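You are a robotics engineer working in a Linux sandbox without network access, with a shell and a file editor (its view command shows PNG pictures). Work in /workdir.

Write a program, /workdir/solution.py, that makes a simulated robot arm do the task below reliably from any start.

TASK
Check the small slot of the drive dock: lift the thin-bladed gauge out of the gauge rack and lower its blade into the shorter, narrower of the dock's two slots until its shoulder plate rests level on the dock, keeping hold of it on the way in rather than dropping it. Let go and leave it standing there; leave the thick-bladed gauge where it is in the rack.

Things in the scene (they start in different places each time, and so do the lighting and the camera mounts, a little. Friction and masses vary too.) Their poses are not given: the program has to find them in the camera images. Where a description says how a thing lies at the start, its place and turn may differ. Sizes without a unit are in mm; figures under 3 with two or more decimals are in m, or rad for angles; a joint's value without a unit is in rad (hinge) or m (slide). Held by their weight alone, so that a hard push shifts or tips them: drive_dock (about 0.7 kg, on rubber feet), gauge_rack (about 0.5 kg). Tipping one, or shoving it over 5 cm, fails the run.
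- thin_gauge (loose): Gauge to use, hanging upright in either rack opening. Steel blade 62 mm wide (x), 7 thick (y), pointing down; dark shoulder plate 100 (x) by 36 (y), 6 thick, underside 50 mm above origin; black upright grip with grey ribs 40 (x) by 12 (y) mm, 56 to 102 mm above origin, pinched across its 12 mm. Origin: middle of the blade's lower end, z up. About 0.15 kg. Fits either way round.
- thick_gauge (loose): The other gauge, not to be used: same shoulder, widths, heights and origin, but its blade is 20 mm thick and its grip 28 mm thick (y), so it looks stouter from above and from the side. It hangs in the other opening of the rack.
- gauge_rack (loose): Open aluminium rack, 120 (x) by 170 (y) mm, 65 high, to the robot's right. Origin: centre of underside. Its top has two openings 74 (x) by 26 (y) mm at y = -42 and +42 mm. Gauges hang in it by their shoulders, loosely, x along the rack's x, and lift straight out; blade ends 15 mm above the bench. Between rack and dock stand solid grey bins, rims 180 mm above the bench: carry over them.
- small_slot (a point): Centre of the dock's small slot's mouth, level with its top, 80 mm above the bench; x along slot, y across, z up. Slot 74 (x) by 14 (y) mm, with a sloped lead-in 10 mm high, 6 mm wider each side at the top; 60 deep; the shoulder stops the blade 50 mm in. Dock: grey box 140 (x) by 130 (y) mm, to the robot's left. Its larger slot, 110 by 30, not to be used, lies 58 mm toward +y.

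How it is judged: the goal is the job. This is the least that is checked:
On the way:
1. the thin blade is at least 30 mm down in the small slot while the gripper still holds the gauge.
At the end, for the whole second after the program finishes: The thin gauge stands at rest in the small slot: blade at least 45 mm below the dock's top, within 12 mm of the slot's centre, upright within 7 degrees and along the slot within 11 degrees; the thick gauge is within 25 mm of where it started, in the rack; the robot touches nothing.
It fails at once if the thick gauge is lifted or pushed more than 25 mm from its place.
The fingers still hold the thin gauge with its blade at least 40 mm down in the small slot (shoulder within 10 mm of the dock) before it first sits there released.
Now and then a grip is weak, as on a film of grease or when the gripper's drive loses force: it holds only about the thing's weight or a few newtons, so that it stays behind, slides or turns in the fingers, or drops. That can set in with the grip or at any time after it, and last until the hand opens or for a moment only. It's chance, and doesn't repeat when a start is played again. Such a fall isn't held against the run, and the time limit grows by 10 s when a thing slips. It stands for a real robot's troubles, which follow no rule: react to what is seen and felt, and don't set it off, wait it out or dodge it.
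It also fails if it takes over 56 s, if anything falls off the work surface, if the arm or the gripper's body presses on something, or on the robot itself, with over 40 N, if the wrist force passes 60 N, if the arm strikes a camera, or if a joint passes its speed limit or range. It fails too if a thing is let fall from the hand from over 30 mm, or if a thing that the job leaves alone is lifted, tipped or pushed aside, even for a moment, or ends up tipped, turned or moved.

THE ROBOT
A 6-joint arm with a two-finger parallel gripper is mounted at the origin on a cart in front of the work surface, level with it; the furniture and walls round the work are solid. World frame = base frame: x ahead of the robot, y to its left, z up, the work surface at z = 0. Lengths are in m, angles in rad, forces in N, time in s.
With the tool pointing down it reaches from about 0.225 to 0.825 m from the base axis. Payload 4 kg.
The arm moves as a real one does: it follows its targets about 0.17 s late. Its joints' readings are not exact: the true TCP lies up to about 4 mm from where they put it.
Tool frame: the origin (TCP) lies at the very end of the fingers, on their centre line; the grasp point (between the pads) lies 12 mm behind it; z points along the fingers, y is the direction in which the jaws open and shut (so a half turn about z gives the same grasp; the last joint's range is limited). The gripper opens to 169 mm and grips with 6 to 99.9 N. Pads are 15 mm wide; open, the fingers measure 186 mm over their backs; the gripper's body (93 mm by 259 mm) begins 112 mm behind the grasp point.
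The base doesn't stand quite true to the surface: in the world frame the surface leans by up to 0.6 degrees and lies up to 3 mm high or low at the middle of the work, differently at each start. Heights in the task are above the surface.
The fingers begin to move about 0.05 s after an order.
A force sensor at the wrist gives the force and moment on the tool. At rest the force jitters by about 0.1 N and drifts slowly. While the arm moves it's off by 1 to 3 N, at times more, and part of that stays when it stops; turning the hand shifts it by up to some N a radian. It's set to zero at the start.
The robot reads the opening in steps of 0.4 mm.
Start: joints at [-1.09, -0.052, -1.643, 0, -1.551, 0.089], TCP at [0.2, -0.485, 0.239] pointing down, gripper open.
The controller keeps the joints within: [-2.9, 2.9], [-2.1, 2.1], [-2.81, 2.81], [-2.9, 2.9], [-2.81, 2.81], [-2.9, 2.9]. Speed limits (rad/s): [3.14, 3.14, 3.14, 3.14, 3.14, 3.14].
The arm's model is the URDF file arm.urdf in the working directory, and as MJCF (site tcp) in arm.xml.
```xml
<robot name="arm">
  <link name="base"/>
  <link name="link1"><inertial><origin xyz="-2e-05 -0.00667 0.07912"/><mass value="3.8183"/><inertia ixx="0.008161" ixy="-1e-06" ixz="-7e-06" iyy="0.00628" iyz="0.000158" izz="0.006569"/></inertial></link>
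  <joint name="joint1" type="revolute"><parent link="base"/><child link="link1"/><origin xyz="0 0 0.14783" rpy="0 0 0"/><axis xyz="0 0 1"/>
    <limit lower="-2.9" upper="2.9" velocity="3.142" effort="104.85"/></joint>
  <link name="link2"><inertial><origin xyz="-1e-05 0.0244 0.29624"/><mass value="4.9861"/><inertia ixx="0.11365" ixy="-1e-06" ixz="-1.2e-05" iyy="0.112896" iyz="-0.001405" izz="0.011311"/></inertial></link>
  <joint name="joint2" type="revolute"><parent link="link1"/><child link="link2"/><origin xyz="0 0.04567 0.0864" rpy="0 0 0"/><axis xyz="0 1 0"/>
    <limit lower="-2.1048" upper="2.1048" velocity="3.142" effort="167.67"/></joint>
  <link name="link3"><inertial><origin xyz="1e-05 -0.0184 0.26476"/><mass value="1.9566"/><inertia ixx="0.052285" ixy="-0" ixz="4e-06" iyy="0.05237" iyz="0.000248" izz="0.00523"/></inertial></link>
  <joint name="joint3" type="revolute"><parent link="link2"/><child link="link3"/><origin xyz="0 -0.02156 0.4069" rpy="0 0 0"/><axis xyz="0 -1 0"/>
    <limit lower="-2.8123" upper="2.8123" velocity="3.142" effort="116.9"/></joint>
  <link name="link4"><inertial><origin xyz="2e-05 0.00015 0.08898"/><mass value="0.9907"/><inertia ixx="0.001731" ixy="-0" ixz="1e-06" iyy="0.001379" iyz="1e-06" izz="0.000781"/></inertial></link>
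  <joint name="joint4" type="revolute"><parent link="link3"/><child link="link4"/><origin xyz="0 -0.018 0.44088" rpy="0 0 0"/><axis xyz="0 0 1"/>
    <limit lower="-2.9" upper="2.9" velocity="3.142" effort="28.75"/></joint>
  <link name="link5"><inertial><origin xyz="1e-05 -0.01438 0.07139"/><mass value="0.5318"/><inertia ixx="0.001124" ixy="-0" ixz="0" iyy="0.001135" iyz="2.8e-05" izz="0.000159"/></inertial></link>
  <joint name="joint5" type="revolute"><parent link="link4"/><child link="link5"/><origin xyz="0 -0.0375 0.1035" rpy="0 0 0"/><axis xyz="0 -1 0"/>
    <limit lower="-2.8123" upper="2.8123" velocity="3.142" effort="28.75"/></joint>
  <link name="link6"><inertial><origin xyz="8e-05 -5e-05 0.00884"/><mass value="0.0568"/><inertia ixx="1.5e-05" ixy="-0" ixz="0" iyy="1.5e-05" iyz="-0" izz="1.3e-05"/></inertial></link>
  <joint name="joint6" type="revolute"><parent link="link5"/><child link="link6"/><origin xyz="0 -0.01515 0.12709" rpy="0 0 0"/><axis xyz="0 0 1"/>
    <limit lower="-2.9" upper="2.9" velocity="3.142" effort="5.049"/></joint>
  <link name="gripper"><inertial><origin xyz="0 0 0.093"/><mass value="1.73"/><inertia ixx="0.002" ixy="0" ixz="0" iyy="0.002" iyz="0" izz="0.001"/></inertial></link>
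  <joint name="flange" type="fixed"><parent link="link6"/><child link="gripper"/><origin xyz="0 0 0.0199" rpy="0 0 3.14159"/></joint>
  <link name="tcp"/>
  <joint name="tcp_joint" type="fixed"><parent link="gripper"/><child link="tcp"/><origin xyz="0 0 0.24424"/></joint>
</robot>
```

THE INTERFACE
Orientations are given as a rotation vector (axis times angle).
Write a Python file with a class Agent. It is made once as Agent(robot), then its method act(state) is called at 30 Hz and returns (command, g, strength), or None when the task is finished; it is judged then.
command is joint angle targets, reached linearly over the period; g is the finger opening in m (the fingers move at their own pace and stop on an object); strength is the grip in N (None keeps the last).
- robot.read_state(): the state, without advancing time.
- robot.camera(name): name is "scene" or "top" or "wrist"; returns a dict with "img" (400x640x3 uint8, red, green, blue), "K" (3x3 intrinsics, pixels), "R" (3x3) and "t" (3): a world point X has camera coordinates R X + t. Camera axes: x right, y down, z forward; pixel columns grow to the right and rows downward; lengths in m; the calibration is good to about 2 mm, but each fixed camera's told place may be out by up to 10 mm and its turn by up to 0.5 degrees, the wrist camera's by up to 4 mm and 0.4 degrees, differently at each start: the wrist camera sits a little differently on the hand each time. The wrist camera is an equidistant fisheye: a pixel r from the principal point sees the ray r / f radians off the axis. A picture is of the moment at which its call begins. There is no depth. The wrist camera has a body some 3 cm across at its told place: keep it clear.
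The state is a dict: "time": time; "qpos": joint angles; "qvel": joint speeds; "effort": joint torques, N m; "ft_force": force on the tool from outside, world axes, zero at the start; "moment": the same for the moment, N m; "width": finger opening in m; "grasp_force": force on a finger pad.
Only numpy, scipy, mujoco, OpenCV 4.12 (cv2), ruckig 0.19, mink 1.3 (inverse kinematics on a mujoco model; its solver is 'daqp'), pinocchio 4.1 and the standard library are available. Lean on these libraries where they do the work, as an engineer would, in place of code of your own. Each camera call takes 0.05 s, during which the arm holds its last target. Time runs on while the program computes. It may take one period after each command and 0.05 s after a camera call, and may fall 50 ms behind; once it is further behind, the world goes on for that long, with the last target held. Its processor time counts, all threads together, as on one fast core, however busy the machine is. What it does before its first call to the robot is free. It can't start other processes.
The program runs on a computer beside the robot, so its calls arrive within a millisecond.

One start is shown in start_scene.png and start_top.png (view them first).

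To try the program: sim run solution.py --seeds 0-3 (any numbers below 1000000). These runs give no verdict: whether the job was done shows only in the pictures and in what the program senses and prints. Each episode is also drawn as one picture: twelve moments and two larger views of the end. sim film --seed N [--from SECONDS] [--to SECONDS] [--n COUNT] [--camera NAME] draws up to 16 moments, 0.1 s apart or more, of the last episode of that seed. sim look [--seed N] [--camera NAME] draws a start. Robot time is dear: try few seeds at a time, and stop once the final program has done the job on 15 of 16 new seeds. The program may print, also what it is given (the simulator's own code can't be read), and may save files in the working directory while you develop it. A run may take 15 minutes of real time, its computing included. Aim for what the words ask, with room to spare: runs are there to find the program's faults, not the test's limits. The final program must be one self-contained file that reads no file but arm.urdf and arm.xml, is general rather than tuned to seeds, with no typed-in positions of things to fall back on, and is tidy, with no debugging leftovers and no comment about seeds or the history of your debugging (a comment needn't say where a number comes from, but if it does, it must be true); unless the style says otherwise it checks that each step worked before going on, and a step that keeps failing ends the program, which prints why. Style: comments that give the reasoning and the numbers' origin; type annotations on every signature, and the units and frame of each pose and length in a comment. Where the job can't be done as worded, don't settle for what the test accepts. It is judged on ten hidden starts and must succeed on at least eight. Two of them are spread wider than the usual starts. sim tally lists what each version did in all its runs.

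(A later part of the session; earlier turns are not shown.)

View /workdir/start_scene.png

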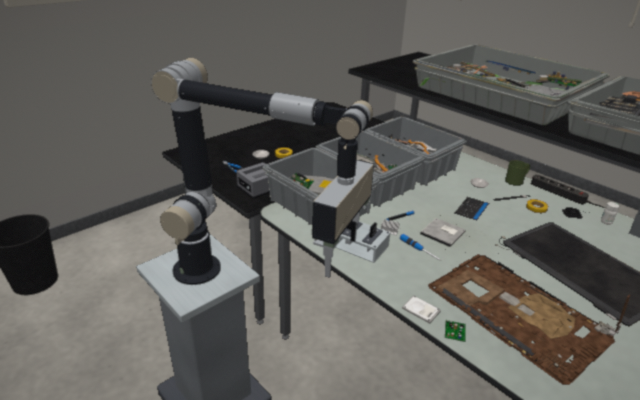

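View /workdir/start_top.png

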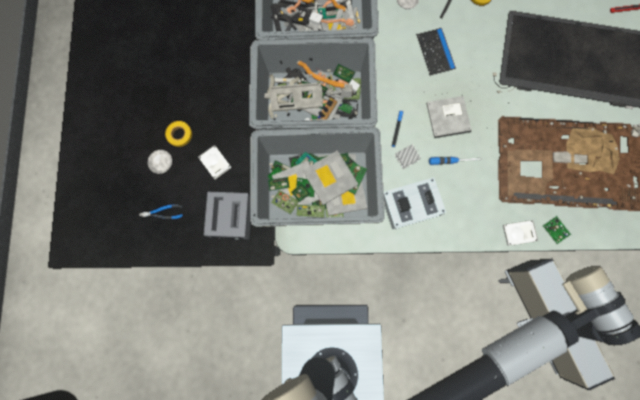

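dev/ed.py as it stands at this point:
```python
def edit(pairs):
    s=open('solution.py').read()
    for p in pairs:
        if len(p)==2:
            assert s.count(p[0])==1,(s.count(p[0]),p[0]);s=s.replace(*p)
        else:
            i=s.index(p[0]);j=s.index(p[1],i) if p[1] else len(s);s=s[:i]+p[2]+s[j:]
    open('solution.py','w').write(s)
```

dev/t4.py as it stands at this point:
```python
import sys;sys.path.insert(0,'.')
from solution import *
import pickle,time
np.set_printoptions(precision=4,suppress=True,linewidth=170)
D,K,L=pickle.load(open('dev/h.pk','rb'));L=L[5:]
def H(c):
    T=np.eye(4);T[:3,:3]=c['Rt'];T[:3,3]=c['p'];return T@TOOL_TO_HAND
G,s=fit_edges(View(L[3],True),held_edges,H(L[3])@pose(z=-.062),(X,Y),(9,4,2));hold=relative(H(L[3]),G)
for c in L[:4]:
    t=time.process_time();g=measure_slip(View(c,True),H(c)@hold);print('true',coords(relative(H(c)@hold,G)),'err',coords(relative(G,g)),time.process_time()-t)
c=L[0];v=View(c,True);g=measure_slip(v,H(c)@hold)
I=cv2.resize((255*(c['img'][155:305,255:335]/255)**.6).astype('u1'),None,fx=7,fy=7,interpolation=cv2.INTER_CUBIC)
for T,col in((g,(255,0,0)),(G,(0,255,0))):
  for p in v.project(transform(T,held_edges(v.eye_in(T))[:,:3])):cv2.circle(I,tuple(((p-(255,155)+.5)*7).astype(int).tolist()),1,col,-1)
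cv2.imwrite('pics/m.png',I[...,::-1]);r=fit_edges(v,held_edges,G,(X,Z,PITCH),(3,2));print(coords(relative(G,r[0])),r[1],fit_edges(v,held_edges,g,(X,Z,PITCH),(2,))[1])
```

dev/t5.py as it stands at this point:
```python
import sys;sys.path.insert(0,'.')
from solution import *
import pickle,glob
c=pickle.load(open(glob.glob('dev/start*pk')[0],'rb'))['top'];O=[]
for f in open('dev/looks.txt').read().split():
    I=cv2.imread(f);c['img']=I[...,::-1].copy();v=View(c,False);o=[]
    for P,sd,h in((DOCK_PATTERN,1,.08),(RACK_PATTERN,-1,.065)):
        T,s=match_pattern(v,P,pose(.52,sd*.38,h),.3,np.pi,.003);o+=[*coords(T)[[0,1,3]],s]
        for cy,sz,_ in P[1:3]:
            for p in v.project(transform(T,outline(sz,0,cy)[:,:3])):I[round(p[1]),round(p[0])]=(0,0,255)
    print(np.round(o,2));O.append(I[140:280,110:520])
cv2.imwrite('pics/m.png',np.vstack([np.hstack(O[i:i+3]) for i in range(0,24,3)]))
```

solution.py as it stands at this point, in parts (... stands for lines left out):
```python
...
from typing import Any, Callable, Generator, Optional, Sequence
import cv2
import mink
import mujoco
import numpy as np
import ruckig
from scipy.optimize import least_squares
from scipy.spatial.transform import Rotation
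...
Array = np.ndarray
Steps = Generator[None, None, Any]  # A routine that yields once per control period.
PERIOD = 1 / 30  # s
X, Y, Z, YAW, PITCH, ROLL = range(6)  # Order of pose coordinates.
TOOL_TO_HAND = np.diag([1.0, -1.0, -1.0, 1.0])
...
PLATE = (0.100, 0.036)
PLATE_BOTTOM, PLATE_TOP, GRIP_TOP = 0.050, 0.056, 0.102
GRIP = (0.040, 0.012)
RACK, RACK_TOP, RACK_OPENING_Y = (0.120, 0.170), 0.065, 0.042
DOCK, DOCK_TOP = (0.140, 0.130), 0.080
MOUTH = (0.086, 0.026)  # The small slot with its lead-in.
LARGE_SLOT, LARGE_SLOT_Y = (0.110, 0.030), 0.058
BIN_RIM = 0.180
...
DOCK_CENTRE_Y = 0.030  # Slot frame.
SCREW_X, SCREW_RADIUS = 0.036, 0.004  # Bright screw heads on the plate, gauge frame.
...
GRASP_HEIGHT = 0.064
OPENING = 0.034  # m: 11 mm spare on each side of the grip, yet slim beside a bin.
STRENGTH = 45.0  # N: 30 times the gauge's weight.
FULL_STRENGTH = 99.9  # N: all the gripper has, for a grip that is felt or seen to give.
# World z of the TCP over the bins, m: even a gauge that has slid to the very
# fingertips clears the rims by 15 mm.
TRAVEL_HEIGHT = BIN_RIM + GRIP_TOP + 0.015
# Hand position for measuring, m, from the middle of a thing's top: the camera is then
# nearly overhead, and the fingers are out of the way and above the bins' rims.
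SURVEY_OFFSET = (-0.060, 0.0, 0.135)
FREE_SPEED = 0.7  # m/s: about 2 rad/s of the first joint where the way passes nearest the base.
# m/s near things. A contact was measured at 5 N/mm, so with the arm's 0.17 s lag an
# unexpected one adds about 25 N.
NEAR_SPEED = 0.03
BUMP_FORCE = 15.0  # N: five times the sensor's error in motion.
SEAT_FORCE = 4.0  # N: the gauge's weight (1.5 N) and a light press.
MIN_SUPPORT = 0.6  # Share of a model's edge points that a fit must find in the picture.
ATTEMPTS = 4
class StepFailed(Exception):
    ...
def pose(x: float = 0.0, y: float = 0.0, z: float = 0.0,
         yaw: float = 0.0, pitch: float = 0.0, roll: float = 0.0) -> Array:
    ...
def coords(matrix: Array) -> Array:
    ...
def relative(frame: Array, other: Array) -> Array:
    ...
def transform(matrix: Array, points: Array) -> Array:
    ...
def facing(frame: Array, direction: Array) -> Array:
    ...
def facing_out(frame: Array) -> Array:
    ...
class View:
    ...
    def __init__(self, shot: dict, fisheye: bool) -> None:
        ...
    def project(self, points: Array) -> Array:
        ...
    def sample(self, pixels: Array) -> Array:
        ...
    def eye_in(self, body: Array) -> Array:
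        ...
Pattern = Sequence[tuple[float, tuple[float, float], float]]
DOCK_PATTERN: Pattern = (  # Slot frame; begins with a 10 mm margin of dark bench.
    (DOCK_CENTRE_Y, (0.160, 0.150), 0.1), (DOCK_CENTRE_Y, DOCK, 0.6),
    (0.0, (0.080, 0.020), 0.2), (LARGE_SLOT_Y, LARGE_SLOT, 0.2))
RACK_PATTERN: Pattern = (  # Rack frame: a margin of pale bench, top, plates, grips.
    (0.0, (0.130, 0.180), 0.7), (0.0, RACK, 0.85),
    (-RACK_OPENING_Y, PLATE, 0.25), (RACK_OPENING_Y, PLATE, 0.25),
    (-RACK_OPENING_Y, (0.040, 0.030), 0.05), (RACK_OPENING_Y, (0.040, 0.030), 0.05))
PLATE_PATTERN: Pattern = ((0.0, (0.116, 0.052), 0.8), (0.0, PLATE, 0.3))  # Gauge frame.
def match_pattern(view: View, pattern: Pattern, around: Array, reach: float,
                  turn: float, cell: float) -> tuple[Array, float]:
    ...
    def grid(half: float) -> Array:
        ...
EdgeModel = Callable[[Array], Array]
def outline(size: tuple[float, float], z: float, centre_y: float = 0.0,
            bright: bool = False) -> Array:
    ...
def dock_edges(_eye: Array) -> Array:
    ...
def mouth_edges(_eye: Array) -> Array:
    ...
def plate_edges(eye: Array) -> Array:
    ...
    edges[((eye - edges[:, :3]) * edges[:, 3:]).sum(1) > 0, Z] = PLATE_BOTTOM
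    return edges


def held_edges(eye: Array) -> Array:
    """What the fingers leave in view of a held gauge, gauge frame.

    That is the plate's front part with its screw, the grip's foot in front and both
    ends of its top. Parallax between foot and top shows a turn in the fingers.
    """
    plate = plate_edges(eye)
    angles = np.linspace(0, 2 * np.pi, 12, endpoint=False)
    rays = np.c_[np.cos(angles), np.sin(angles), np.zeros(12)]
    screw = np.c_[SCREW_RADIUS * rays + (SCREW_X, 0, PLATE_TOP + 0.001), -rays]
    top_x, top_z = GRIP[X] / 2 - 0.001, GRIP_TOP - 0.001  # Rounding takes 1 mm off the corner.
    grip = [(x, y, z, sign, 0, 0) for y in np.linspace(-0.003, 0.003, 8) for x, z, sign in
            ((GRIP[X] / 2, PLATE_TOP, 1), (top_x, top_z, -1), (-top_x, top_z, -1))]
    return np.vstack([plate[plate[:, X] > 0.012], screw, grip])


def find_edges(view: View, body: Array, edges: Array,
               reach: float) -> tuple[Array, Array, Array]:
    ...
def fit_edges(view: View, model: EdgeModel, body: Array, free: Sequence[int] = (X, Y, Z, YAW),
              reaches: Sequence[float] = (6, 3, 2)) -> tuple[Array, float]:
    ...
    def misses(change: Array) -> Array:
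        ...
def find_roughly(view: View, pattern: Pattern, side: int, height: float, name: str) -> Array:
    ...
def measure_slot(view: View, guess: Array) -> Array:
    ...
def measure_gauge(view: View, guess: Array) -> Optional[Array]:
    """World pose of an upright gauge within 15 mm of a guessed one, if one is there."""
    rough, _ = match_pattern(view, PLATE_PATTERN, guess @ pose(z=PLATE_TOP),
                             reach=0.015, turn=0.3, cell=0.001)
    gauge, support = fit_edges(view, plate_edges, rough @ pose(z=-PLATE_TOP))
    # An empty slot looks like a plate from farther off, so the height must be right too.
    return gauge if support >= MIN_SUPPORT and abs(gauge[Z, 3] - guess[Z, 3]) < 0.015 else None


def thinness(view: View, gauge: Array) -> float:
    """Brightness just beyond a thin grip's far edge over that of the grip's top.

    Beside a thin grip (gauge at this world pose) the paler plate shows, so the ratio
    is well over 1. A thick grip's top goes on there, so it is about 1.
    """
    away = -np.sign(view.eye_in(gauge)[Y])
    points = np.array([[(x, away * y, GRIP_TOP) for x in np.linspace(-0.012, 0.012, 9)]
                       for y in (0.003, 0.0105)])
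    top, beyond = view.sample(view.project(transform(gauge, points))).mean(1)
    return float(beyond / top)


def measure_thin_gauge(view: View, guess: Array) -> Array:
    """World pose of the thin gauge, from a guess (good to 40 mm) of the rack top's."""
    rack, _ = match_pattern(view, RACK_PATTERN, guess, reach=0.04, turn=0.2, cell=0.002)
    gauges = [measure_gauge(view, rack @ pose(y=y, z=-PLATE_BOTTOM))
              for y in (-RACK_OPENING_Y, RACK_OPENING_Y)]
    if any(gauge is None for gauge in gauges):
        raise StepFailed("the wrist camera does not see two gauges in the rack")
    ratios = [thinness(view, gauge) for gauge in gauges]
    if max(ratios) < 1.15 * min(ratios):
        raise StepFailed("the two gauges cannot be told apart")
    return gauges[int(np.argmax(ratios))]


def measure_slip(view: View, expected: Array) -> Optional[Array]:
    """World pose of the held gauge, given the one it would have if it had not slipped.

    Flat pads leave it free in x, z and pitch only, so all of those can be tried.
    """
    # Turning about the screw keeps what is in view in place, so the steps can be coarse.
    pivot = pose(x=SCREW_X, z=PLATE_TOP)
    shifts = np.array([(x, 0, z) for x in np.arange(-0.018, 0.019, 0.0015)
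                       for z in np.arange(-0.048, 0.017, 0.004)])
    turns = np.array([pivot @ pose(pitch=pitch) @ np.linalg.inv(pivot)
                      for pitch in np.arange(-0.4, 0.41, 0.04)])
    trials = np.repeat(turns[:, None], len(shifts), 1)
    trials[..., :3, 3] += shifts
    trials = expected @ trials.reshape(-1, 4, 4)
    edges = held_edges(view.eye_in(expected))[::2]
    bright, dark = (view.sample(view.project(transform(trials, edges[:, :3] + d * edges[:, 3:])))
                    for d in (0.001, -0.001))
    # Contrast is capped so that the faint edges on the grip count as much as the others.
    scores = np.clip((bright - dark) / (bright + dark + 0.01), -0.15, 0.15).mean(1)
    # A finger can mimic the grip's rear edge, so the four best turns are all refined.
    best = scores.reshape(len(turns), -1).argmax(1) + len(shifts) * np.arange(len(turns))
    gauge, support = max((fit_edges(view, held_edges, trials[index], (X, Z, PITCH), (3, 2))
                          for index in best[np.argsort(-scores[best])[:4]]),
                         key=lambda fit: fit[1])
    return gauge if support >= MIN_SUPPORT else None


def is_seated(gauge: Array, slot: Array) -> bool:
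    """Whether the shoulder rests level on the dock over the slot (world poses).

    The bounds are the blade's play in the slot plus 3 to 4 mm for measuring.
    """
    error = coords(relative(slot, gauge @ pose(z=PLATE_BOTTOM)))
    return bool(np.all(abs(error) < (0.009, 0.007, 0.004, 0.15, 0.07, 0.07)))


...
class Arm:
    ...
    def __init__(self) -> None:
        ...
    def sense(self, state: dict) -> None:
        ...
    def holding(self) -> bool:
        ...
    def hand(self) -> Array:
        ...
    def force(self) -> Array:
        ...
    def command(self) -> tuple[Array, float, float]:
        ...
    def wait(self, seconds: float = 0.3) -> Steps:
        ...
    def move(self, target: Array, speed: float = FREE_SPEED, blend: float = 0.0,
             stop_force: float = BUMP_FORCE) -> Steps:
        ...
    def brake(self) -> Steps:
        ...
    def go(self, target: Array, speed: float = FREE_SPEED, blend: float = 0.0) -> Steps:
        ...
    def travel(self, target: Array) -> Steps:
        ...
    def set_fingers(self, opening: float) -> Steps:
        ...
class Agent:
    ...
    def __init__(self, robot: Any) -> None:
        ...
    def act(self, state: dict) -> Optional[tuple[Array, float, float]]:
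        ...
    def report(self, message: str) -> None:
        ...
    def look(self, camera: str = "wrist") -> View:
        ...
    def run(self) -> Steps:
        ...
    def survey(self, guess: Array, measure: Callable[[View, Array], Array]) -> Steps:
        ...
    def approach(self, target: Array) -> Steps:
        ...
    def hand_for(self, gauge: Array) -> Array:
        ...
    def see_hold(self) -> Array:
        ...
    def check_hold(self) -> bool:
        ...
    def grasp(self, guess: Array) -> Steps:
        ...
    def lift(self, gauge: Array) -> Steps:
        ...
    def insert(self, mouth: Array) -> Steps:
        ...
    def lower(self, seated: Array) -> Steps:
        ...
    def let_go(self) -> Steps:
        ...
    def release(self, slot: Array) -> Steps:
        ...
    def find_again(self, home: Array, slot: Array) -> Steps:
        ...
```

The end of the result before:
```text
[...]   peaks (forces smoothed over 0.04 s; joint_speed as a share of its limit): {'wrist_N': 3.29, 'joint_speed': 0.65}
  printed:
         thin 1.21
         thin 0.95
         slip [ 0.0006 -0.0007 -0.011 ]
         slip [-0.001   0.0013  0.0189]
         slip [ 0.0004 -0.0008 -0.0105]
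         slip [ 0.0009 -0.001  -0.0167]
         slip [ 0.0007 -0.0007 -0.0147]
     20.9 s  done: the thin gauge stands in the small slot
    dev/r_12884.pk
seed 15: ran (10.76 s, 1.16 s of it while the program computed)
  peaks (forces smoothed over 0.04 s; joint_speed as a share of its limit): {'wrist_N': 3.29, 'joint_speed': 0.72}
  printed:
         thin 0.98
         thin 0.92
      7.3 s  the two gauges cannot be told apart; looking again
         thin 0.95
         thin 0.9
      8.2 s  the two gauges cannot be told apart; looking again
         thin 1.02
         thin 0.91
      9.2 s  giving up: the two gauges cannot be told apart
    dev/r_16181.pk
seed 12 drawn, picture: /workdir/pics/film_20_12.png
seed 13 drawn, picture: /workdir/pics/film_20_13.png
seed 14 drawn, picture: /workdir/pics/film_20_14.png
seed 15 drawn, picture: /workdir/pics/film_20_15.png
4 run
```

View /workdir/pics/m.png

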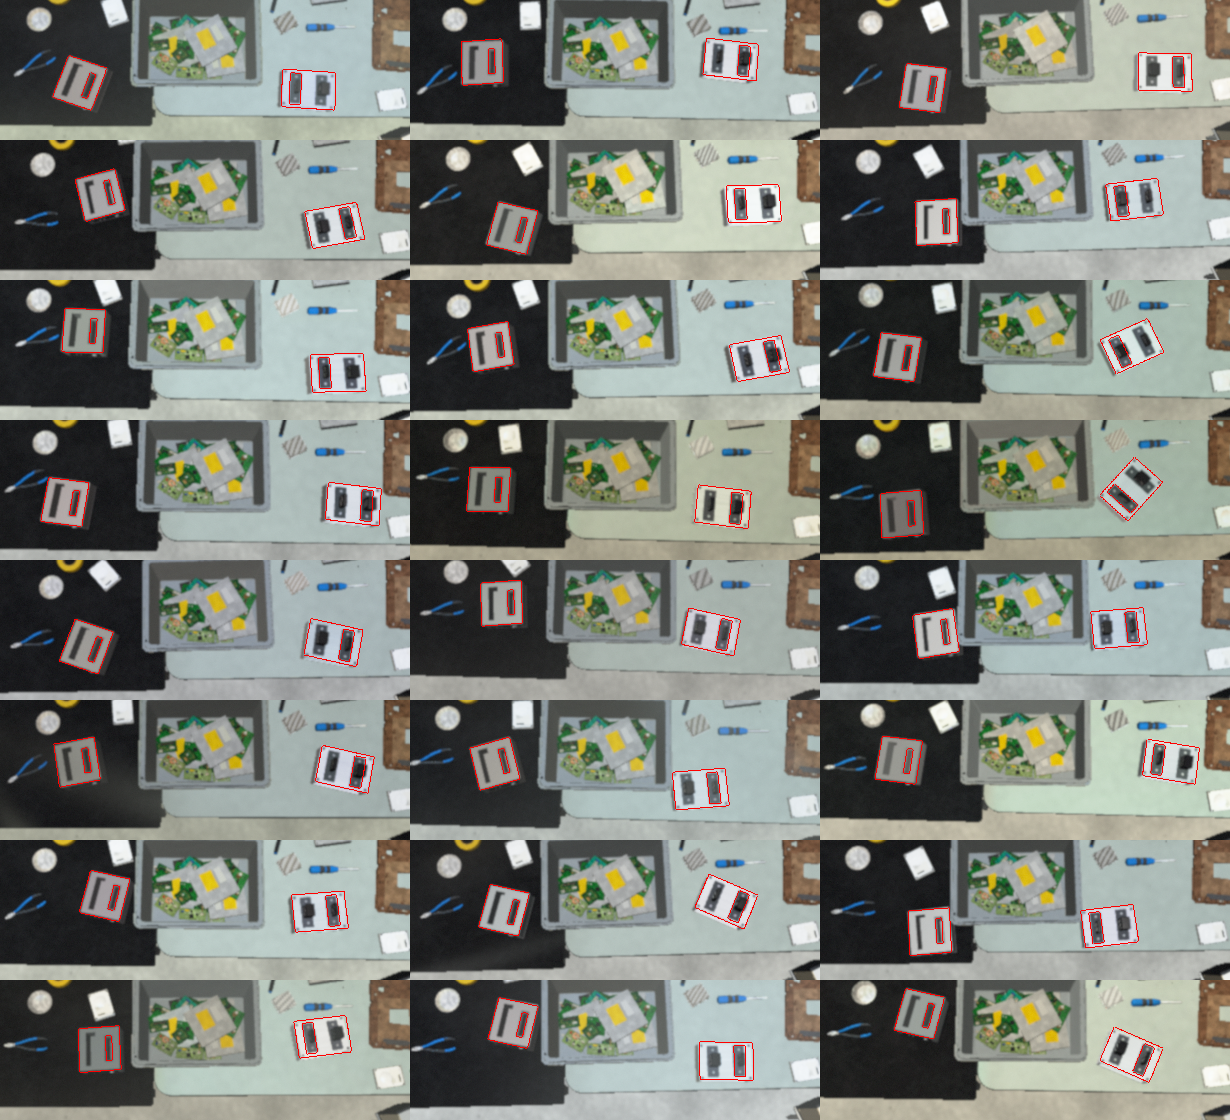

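```bash
cd /workdir; cat > dev/t6.py <<'E'
import sys;sys.path.insert(0,'.')
from solution import *
import pickle,glob
O=[];A=[]
for f in sorted(glob.glob('dev/r_*')):
    L,S=pickle.load(open(f,'rb'));c=L[2];v=View(c,True);guess=c['hand']@pose(.06,0,-.135)
    rack,_=match_pattern(v,RACK_PATTERN,guess,.04,.2,.002)
    G=[measure_gauge(v,rack@pose(y=y,z=-.05)) for y in(-.042,.042)];A.append((f,c,G))
    print(f,[round(thinness(v,g),2) for g in G])
    u,w=v.project(rack[:3,3]).astype(int);O.append(cv2.putText(cv2.resize(c['img'][w-45:w+45,u-65:u+65],None,fx=3.5,fy=3.5,interpolation=cv2.INTER_CUBIC),f[6:11],(180,20),0,.7,(255,0,0),2))
pickle.dump(A,open('dev/grips.pk','wb'))
while len(O)%4:O.append(O[0]*0)
cv2.imwrite('pics/m.png',np.vstack([np.hstack(O[i:i+4]) for i in range(0,len(O),4)])[...,::-1])
E
python3 dev/t6.py
```

View /workdir/pics/m.png

```text
dev/r_12884.pk [1.21, 0.95]
dev/r_13230.pk [1.51, 0.87]
dev/r_16181.pk [0.98, 0.91]
dev/r_20279.pk [0.88, 2.97]
dev/r_25749.pk [0.98, 5.5]
dev/r_49913.pk [0.95, 5.21]
dev/r_64359.pk [0.98, 5.85]
dev/r_6520.pk [1.96, 0.83]
dev/r_65830.pk [1.34, 0.91]
dev/r_77007.pk [0.99, 2.89]
dev/r_83984.pk [3.23, 1.03]
dev/r_93767.pk [1.37, 0.89]
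dev/r_96700.pk [1.01, 5.0]
dev/r_97393.pk [1.54, 0.98]
```

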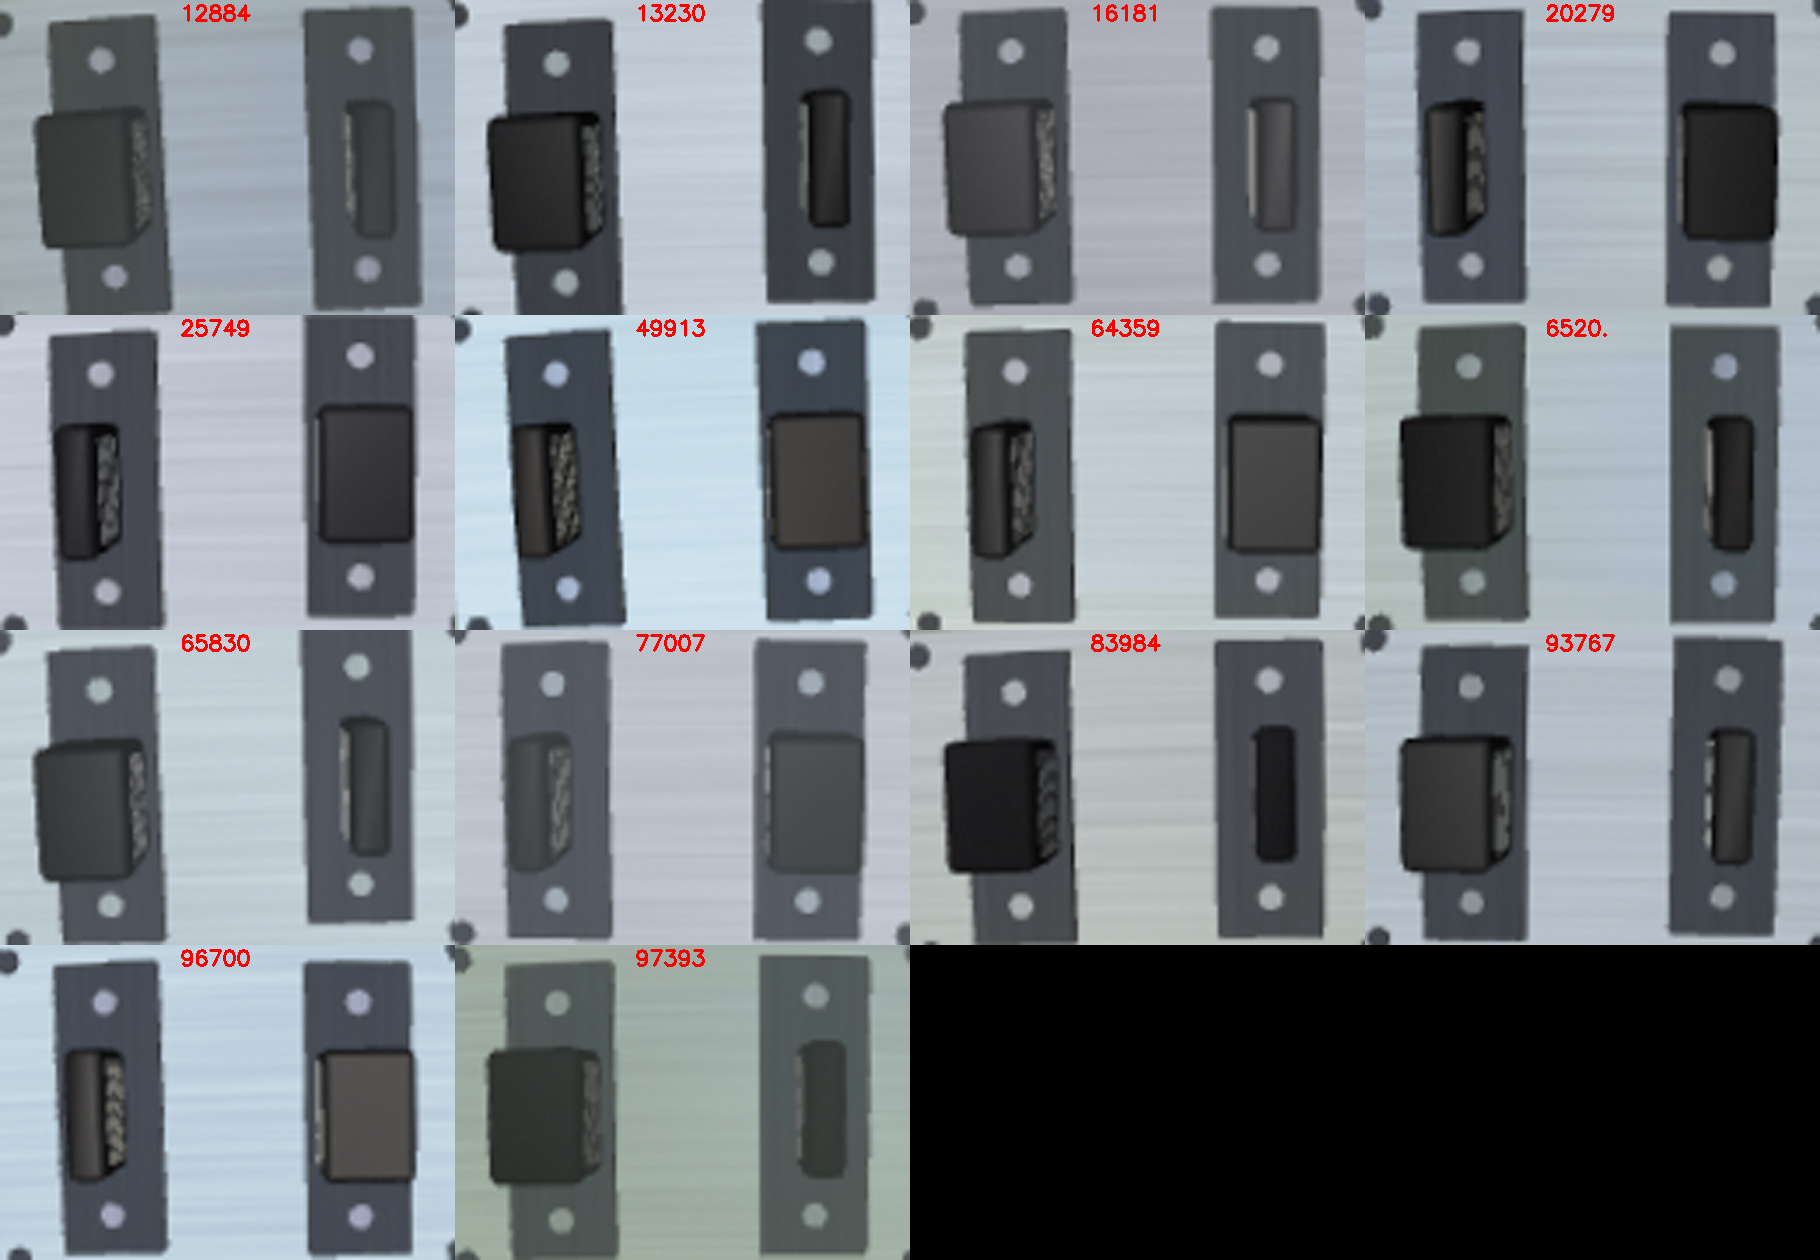

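```bash
cd /workdir; cat > dev/e4.py <<'E'
from ed import edit
edit([
('def thinness','def measure_thin_gauge','''def thinness(view: View, gauge: Array) -> float:
    """Brightness just past the plate's far edge: behind the grip over that at the ends.

    Seen from 42 mm or more aside, a thick grip (gauge at this world pose) juts at least
    3 mm past that edge and hides the bright rack, giving under 0.5. A thin one gives 1.
    """
    y = -np.sign(view.eye_in(gauge)[Y]) * (PLATE[Y] / 2 + 0.0025)
    points = np.array([[(x, y, PLATE_TOP) for x in places] for places in
                       ((-0.012, -0.004, 0.004, 0.012), (-0.04, -0.035, 0.035, 0.04))])
    middle, ends = view.sample(view.project(transform(gauge, points))).mean(1)
    return float(middle / ends)


'''),
('    ratios = [thinness','def measure_slip','''    near, far = sorted(gauges, key=lambda gauge: abs(view.eye_in(gauge)[Y]))
    ratio = thinness(view, far)
    if 0.6 < ratio < 0.8:
        raise StepFailed("the two gauges cannot be told apart")
    return far if ratio >= 0.8 else near


'''),
('''key=lambda fit: fit[1])
    return gauge if support >= MIN_SUPPORT else None''','''key=lambda fit: fit[1])
    return gauge if support >= 0.5 else None  # Glare can hide the grip's third of the points.'''),
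('FREE_SPEED = 0.7  # m/s: about 2 rad/s of the first joint where the way passes nearest the base.','FREE_SPEED = 0.7  # m/s: the joints then reach about three quarters of their speed limit.'),
])
E
PYTHONPATH=dev python3 dev/e4.py; python3 dev/t6.py;(cat solution.py; echo VERB=1; cat dev/log.py) > dev/run.py; sim run dev/run.py --seeds 15,114,120,111 | grep -v held_edges
```

```text
dev/r_12884.pk [1.01, 0.33]
dev/r_13230.pk [1.0, 0.18]
dev/r_16181.pk [1.0, 0.37]
dev/r_20279.pk [0.96, 1.0]
dev/r_25749.pk [1.0, 0.99]
dev/r_49913.pk [1.01, 1.0]
dev/r_64359.pk [1.0, 1.0]
dev/r_6520.pk [1.0, 0.15]
dev/r_65830.pk [1.0, 0.28]
dev/r_77007.pk [1.0, 1.01]
dev/r_83984.pk [0.99, 0.16]
dev/r_93767.pk [1.0, 0.26]
dev/r_96700.pk [0.93, 0.99]
dev/r_97393.pk [1.02, 0.3]
seed 15: ran (22.72 s, 1.05 s of it while the program computed)
  peaks (forces smoothed over 0.04 s; joint_speed as a share of its limit): {'wrist_N': 4.48, 'joint_speed': 0.72}
  printed:
         fit dock_edges [ 0.4716  0.3809  0.0786 -0.3107  0.    ] 1.0
         fit mouth_edges [ 0.4715  0.3808  0.0786 -0.3107  0.    ] 1.0
         fit mouth_edges [0.489  0.4387 0.0786 2.8309 0.    ] 0.4
         fit plate_edges [ 0.4766 -0.3269  0.0109 -0.0293  0.    ] 1.0
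         fit plate_edges [ 0.4798 -0.2433  0.0108 -0.0315  0.    ] 0.83
         thin 0.36
         fit plate_edges [ 0.477  -0.3275  0.0112 -0.0328  0.    ] 0.87
         slip [-0.0005 -0.0001  0.0071]
         slip [-0.0003 -0.0003  0.0041]
         slip [-0.0014  0.0001  0.0184]
         slip [-0.0006 -0.0003  0.0073]
         slip [-0.0004 -0.0005  0.0047]
         fit plate_edges [ 0.471   0.3814  0.0292 -0.3143  0.    ] 0.98
     21.2 s  done: the thin gauge stands in the small slot
    dev/r_16181.pk
seed 114: ran (22.1 s, 1.07 s of it while the program computed)
  peaks (forces smoothed over 0.04 s; joint_speed as a share of its limit): {'wrist_N': 5.16, 'joint_speed': 0.67}
  printed:
         fit dock_edges [0.5015 0.2888 0.0692 0.1516 0.    ] 1.0
         fit mouth_edges [0.5015 0.2888 0.0692 0.1516 0.    ] 1.0
         fit mouth_edges [ 0.4946  0.3489  0.0692 -2.9899  0.    ] 0.4
         fit plate_edges [ 0.5264 -0.3078  0.0116  0.0801  0.    ] 1.0
         fit plate_edges [ 0.5175 -0.2246  0.0116  0.0816  0.    ] 0.84
         thin 0.27
         fit plate_edges [ 0.5267 -0.3084  0.0121  0.086   0.    ] 0.99
         slip [ 0.0014 -0.0016 -0.0258]
         slip [ 0.0007 -0.001  -0.0136]
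         slip [ 0.0002 -0.001  -0.0062]
         slip [-0.     -0.0007 -0.0013]
         slip [-0.0002 -0.0004  0.0022]
         fit plate_edges [0.5021 0.2887 0.0209 0.1487 0.    ] 0.91
     20.6 s  done: the thin gauge stands in the small slot
    dev/r_60458.pk
seed 120: ran (21.94 s, 1.11 s of it while the program computed)
  peaks (forces smoothed over 0.04 s; joint_speed as a share of its limit): {'wrist_N': 4.34, 'joint_speed': 0.72}
  printed:
         fit dock_edges [0.4451 0.2857 0.0707 0.1131 0.    ] 1.0
         fit mouth_edges [0.4451 0.2858 0.0707 0.1131 0.    ] 1.0
         fit mouth_edges [ 0.4679  0.3494  0.0707 -3.0285  0.    ] 0.39
         fit plate_edges [ 0.4599 -0.3003  0.0128  0.0785  0.    ] 1.0
         fit plate_edges [ 0.4496 -0.2171  0.0108  0.0784  0.    ] 1.0
         thin 0.99
         fit plate_edges [ 0.45   -0.2175  0.0121  0.0753  0.    ] 0.87
         slip [-0.0069  0.0053  0.1377]
         slip [-0.008   0.0065  0.1597]
         slip [-0.0001 -0.0008 -0.0004]
     15.1 s  the gauge slipped 6 mm and turned -8 degrees
         slip [-0.0066  0.0053  0.1325]
         slip [-0.0066  0.0051  0.1305]
         fit plate_edges [0.4445 0.2858 0.0219 0.1076 0.    ] 0.99
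     20.4 s  done: the thin gauge stands in the small slot
    dev/r_52176.pk
seed 111: ran (22.82 s, 1.02 s of it while the program computed)
  peaks (forces smoothed over 0.04 s; joint_speed as a share of its limit): {'wrist_N': 5.03, 'joint_speed': 0.72}
  printed:
         fit dock_edges [0.4617 0.4086 0.0764 0.1244 0.    ] 1.0
         fit mouth_edges [0.4616 0.4087 0.0764 0.1244 0.    ] 1.0
         fit mouth_edges [ 0.4519  0.4682  0.0764 -3.0172  0.    ] 0.39
         fit plate_edges [ 0.5517 -0.3199  0.0173  0.7986  0.    ] 1.0
         fit plate_edges [ 0.4908 -0.2623  0.0169  0.7997  0.    ] 1.0
         thin 1.01
         fit plate_edges [ 0.4917 -0.2628  0.0168  0.8007  0.    ] 0.91
         slip [-0.0005  0.0005  0.01  ]
         slip [-0.0014  0.0018  0.0282]
         slip [ 0.0013 -0.0002 -0.0219]
         slip [ 0.0007  0.0002 -0.0119]
         slip [ 0.0013 -0.0006 -0.0233]
         fit plate_edges [0.4625 0.4087 0.0272 0.1199 0.    ] 0.88
     21.3 s  done: the thin gauge stands in the small slot
    dev/r_70595.pk
seed 15 drawn, picture: /workdir/pics/film_24_15.png
seed 111 drawn, picture: /workdir/pics/film_24_111.png
seed 114 drawn, picture: /workdir/pics/film_24_114.png
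seed 120 drawn, picture: /workdir/pics/film_24_120.png
4 run
```

```bash
cd /workdir; cat > dev/t7.py <<'E'
import sys;sys.path.insert(0,'.')
from solution import *
import pickle
L,S=pickle.load(open('dev/r_52176.pk','rb'));O=[]
c=L[4];G,s=fit_edges(View(c,True),held_edges,c['hand']@pose(z=-.064),(X,Y),(9,4,2));hold=relative(c['hand'],G)
for c in L[5],L[7],L[8]:
  v=View(c,True);G=c['hand']@hold;g=measure_slip(v,G)
  I=cv2.resize((255*(c['img'][155:305,255:335]/255)**.6).astype('u1'),None,fx=7,fy=7,interpolation=cv2.INTER_CUBIC)
  for T,col in((g,(255,0,0)),(G,(0,255,0))):
    print(fit_edges(v,held_edges,T,(X,Z,PITCH),(3,2))[1])
    for p in v.project(transform(T,held_edges(v.eye_in(T))[:,:3])):cv2.circle(I,tuple(((p-(255,155)+.5)*7).astype(int).tolist()),1,col,-1)
  O.append(I)
cv2.imwrite('pics/m.png',np.hstack(O)[...,::-1])
E
python3 dev/t7.py
```

View /workdir/pics/m.png

```text
0.8873239436619719
0.8450704225352113
0.8450704225352113
0.8450704225352113
0.8732394366197183
0.8732394366197183
```

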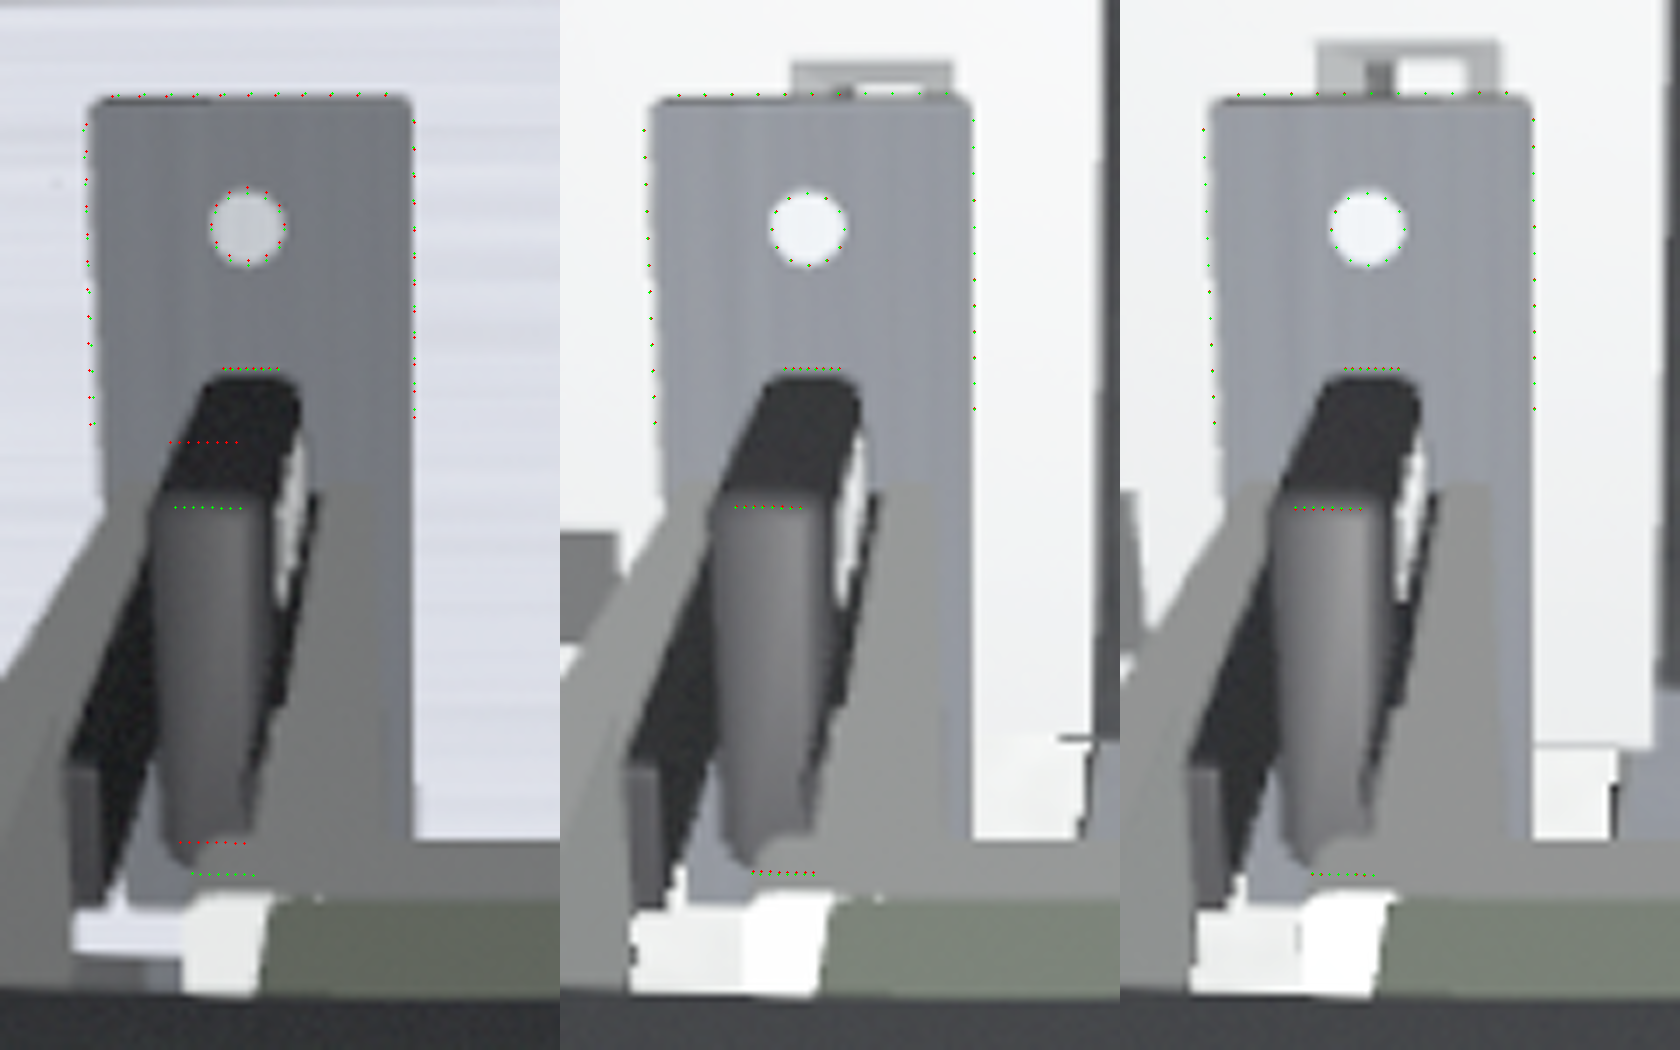

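```bash
cd /workdir; cat > dev/t8.py <<'E'
import sys;sys.path.insert(0,'.')
from solution import *
import pickle,glob
for f in sorted(glob.glob('dev/r_*')):
    L,S=pickle.load(open(f,'rb'));hold=None;o=''
    for c in L[1:-3]:
        k=np.searchsorted(S[:,0],c['time']-1e-4);k=min(k,len(S)-1)
        if abs(S[k,10]-.012)>.002:hold=None;continue
        v=View(c,True);H=c['hand']
        if hold is None:
            hold=relative(H,fit_edges(v,held_edges,H@pose(z=-.064),(X,Y),(9,4,2))[0]);seen=relative(H,measure_slip(v,H@hold));s=relative(hold,seen);o+=' | ref'
        else:
            g=measure_slip(v,H@hold)
            if g is None:o+=' None';continue
            s=relative(H@seen,g)
        d=(transform(s,np.array([[0,0,.064]]))[0]-[0,0,.064])*1e3;o+=' (%.1f %.1f %.3f)'%(d[0],d[2],coords(s)[4])
    print(f[6:11],o)
E
cat > dev/e5.py <<'E'
from ed import edit
edit([
('''the grip's foot in front and both
    ends of its top. Parallax between foot and top shows a turn in the fingers.''','''and the foot and top of the grip's
    front face. Parallax between these last two shows a turn in the fingers.'''),
('''    top_x, top_z''','''    return np.vstack([plate[''','''    top_x, top_z = GRIP[X] / 2 - 0.001, GRIP_TOP - 0.001  # Rounding takes 1 mm off the corner.
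    grip = [(x, y, z, sign, 0, 0) for y in np.linspace(-0.003, 0.003, 8)
            for x, z, sign in ((GRIP[X] / 2, PLATE_TOP, 1), (top_x, top_z, -1))]
'''),
('''    edges = held_edges(view.eye_in(expected))[::2]''','''    edges = held_edges(view.eye_in(expected))'''),
('''    # A finger can mimic''','''def is_seated''','''    (kept, kept_support), (moved, support) = (
        fit_edges(view, held_edges, start, (X, Z, PITCH), (3, 2))
        for start in (expected, trials[scores.argmax()]))
    if max(support, kept_support) < MIN_SUPPORT:
        return None
    return moved if support > kept_support + 0.1 else kept  # A big slip needs clear evidence.


'''),
('''    scores = np.clip((bright - dark) / (bright + dark + 0.01), -0.15, 0.15).mean(1)
''','''    scores = np.clip((bright - dark) / (bright + dark + 0.01), -0.15, 0.15).mean(1)
    # In flat light the grip's top edge is lost; ties then go to the smaller turn.
    scores -= 0.02 * np.repeat(abs(pitches), len(shifts))
'''),
('''    turns = np.array([pivot''','''    trials = np.repeat''','''    pitches = np.arange(-0.4, 0.41, 0.04)
    turns = np.array([pivot @ pose(pitch=pitch) @ np.linalg.inv(pivot) for pitch in pitches])
'''),
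('guess[Z, 3]) < 0.015','guess[Z, 3]) < 0.02'),
])
E
PYTHONPATH=dev python3 dev/e5.py; python3 dev/t8.py; python3 dev/t4.py
```

```text
12884  | ref (0.2 0.5 -0.009) (-0.1 -0.3 -0.009) (-0.1 -0.2 -0.007) (-0.1 0.3 0.002) (-0.0 0.2 -0.001) (-0.2 -0.4 -0.005)
13230  | ref (0.0 0.1 -0.021) (0.0 0.1 0.002) (0.2 0.8 0.025) (0.3 1.1 0.023) (0.3 0.8 0.016) (0.2 0.1 -0.003)
16181  | ref (0.0 0.1 -0.002) (0.1 0.1 0.005) (0.0 -0.0 0.005) (-0.1 -0.0 0.011) (0.0 -0.0 0.010) (0.0 -0.1 0.007)
20279  | ref (-0.2 -0.6 -0.029) (-0.0 -0.0 0.000) (0.1 0.2 -0.002) | ref (-0.1 -0.2 -0.021) (-0.0 -0.1 -0.001) (-0.0 -0.1 -0.001) (0.1 -0.1 -0.005) (-0.2 -0.8 -0.010) (-0.1 -0.7 -0.009)
25749  | ref (0.0 0.0 -0.003) (0.1 0.3 0.009) (0.1 0.3 0.007) (-0.0 0.1 0.001) (0.1 0.2 0.004) (0.0 -0.3 0.012)
49913  | ref (0.1 -0.1 -0.017) (-0.0 -0.1 -0.004) (-0.1 -0.4 -0.010) (-0.3 -0.8 0.000) (-0.2 -1.0 -0.005) (-0.2 -0.8 0.001)
52176  | ref (-0.0 -0.1 -0.004) (0.1 0.2 0.006) (0.1 0.1 0.003) (-0.1 -0.5 0.004) (-0.0 -0.4 -0.001) (-0.2 -0.9 -0.004)
60458  | ref (-0.2 -1.2 -0.030) (-0.0 0.0 -0.001) (0.2 0.7 0.021) (0.1 0.5 0.025) (0.1 0.5 0.023) (0.1 0.4 0.030)
64359  | ref (0.2 0.6 -0.019) (-0.0 -0.3 -0.005) (-0.3 -0.5 0.000) (-0.1 -0.2 0.006) (-0.2 -0.4 -0.000) (-0.2 -0.5 -0.004)
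6520.  | ref (0.1 0.5 0.001) (-0.0 -0.0 -0.001) (-0.1 -0.6 -0.012)
65830  | ref (0.3 1.8 -0.001) (0.1 0.2 0.009) (0.1 0.2 0.006) (-0.0 -0.1 -0.006) (0.0 -0.2 -0.008) (-0.1 -0.5 -0.004)
70595  | ref (-0.0 0.4 -0.023) (-0.0 -0.1 -0.002) (-0.0 0.1 -0.003) (0.2 0.8 0.003) (0.3 1.1 0.012) (0.1 0.3 0.004)
77007  | ref (0.1 0.3 0.005) (-0.1 -0.2 -0.008) (-0.1 -0.2 -0.010) | ref (0.1 0.8 0.006) (-0.2 -0.5 -0.016) (-0.0 -0.2 -0.007) (0.0 0.0 0.010) (0.0 -0.2 0.002) (-0.2 -0.9 0.005)
83984  | ref (0.3 1.8 0.027) (0.0 0.0 0.001) (0.1 0.2 0.005) | ref (0.5 2.6 0.026) (0.0 0.0 0.000) (-0.0 -0.2 -0.000) (-0.1 -0.1 0.002) (-0.0 -0.2 -0.001) (-0.0 -0.3 -0.002)
93767  | ref (0.1 0.3 -0.016) (0.2 0.6 0.016) (0.0 -0.0 0.000) (-0.1 -0.4 0.007) (-0.1 -0.8 -0.008) (-0.0 -0.1 0.003)
96700  | ref (0.0 -0.1 0.007) (-0.1 -0.2 -0.006) (-0.1 -0.3 -0.009) (-0.3 -2.0 -0.011) (-0.3 -2.1 -0.015) (-0.6 5.7 -0.021) | ref (0.2 0.8 -0.001) (0.0 0.0 0.001) (-0.4 -24.5 -0.007) | ref (-0.0 -0.2 -0.009) (-0.0 -0.1 -0.003) (0.0 0.1 0.005) (0.0 0.2 0.002) (0.0 0.0 0.005) (-0.1 -0.4 -0.005)
97393  | ref (0.5 1.5 0.042) (0.0 0.1 0.001) (0.1 0.3 -0.002) (0.0 0.1 -0.001) (0.1 0.5 -0.001)
true [ 0.0147  0.0001  0.0015 -0.0004 -0.1999  0.0002] err [-0.0035 -0.0001  0.0021  0.0004  0.0452 -0.0002] 0.076662279
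true [-0.0178 -0.0001 -0.0142 -0.0005  0.1997 -0.0002] err [0.0006 0.0001 0.0016 0.0005 0.0032 0.0001] 0.07648065900000012
true [ 0.0001 -0.     -0.026  -0.0002 -0.0001 -0.0001] err [-0.0007  0.      0.0018  0.0002  0.0119  0.0001] 0.06793720199999997
true [ 0. -0. -0. -0.  0. -0.] err [ 0.0006  0.      0.0006  0.     -0.0078  0.    ] 0.0733173869999999
[-0.0035  0.      0.0017 -0.      0.0428  0.    ] 1.0 1.0
```

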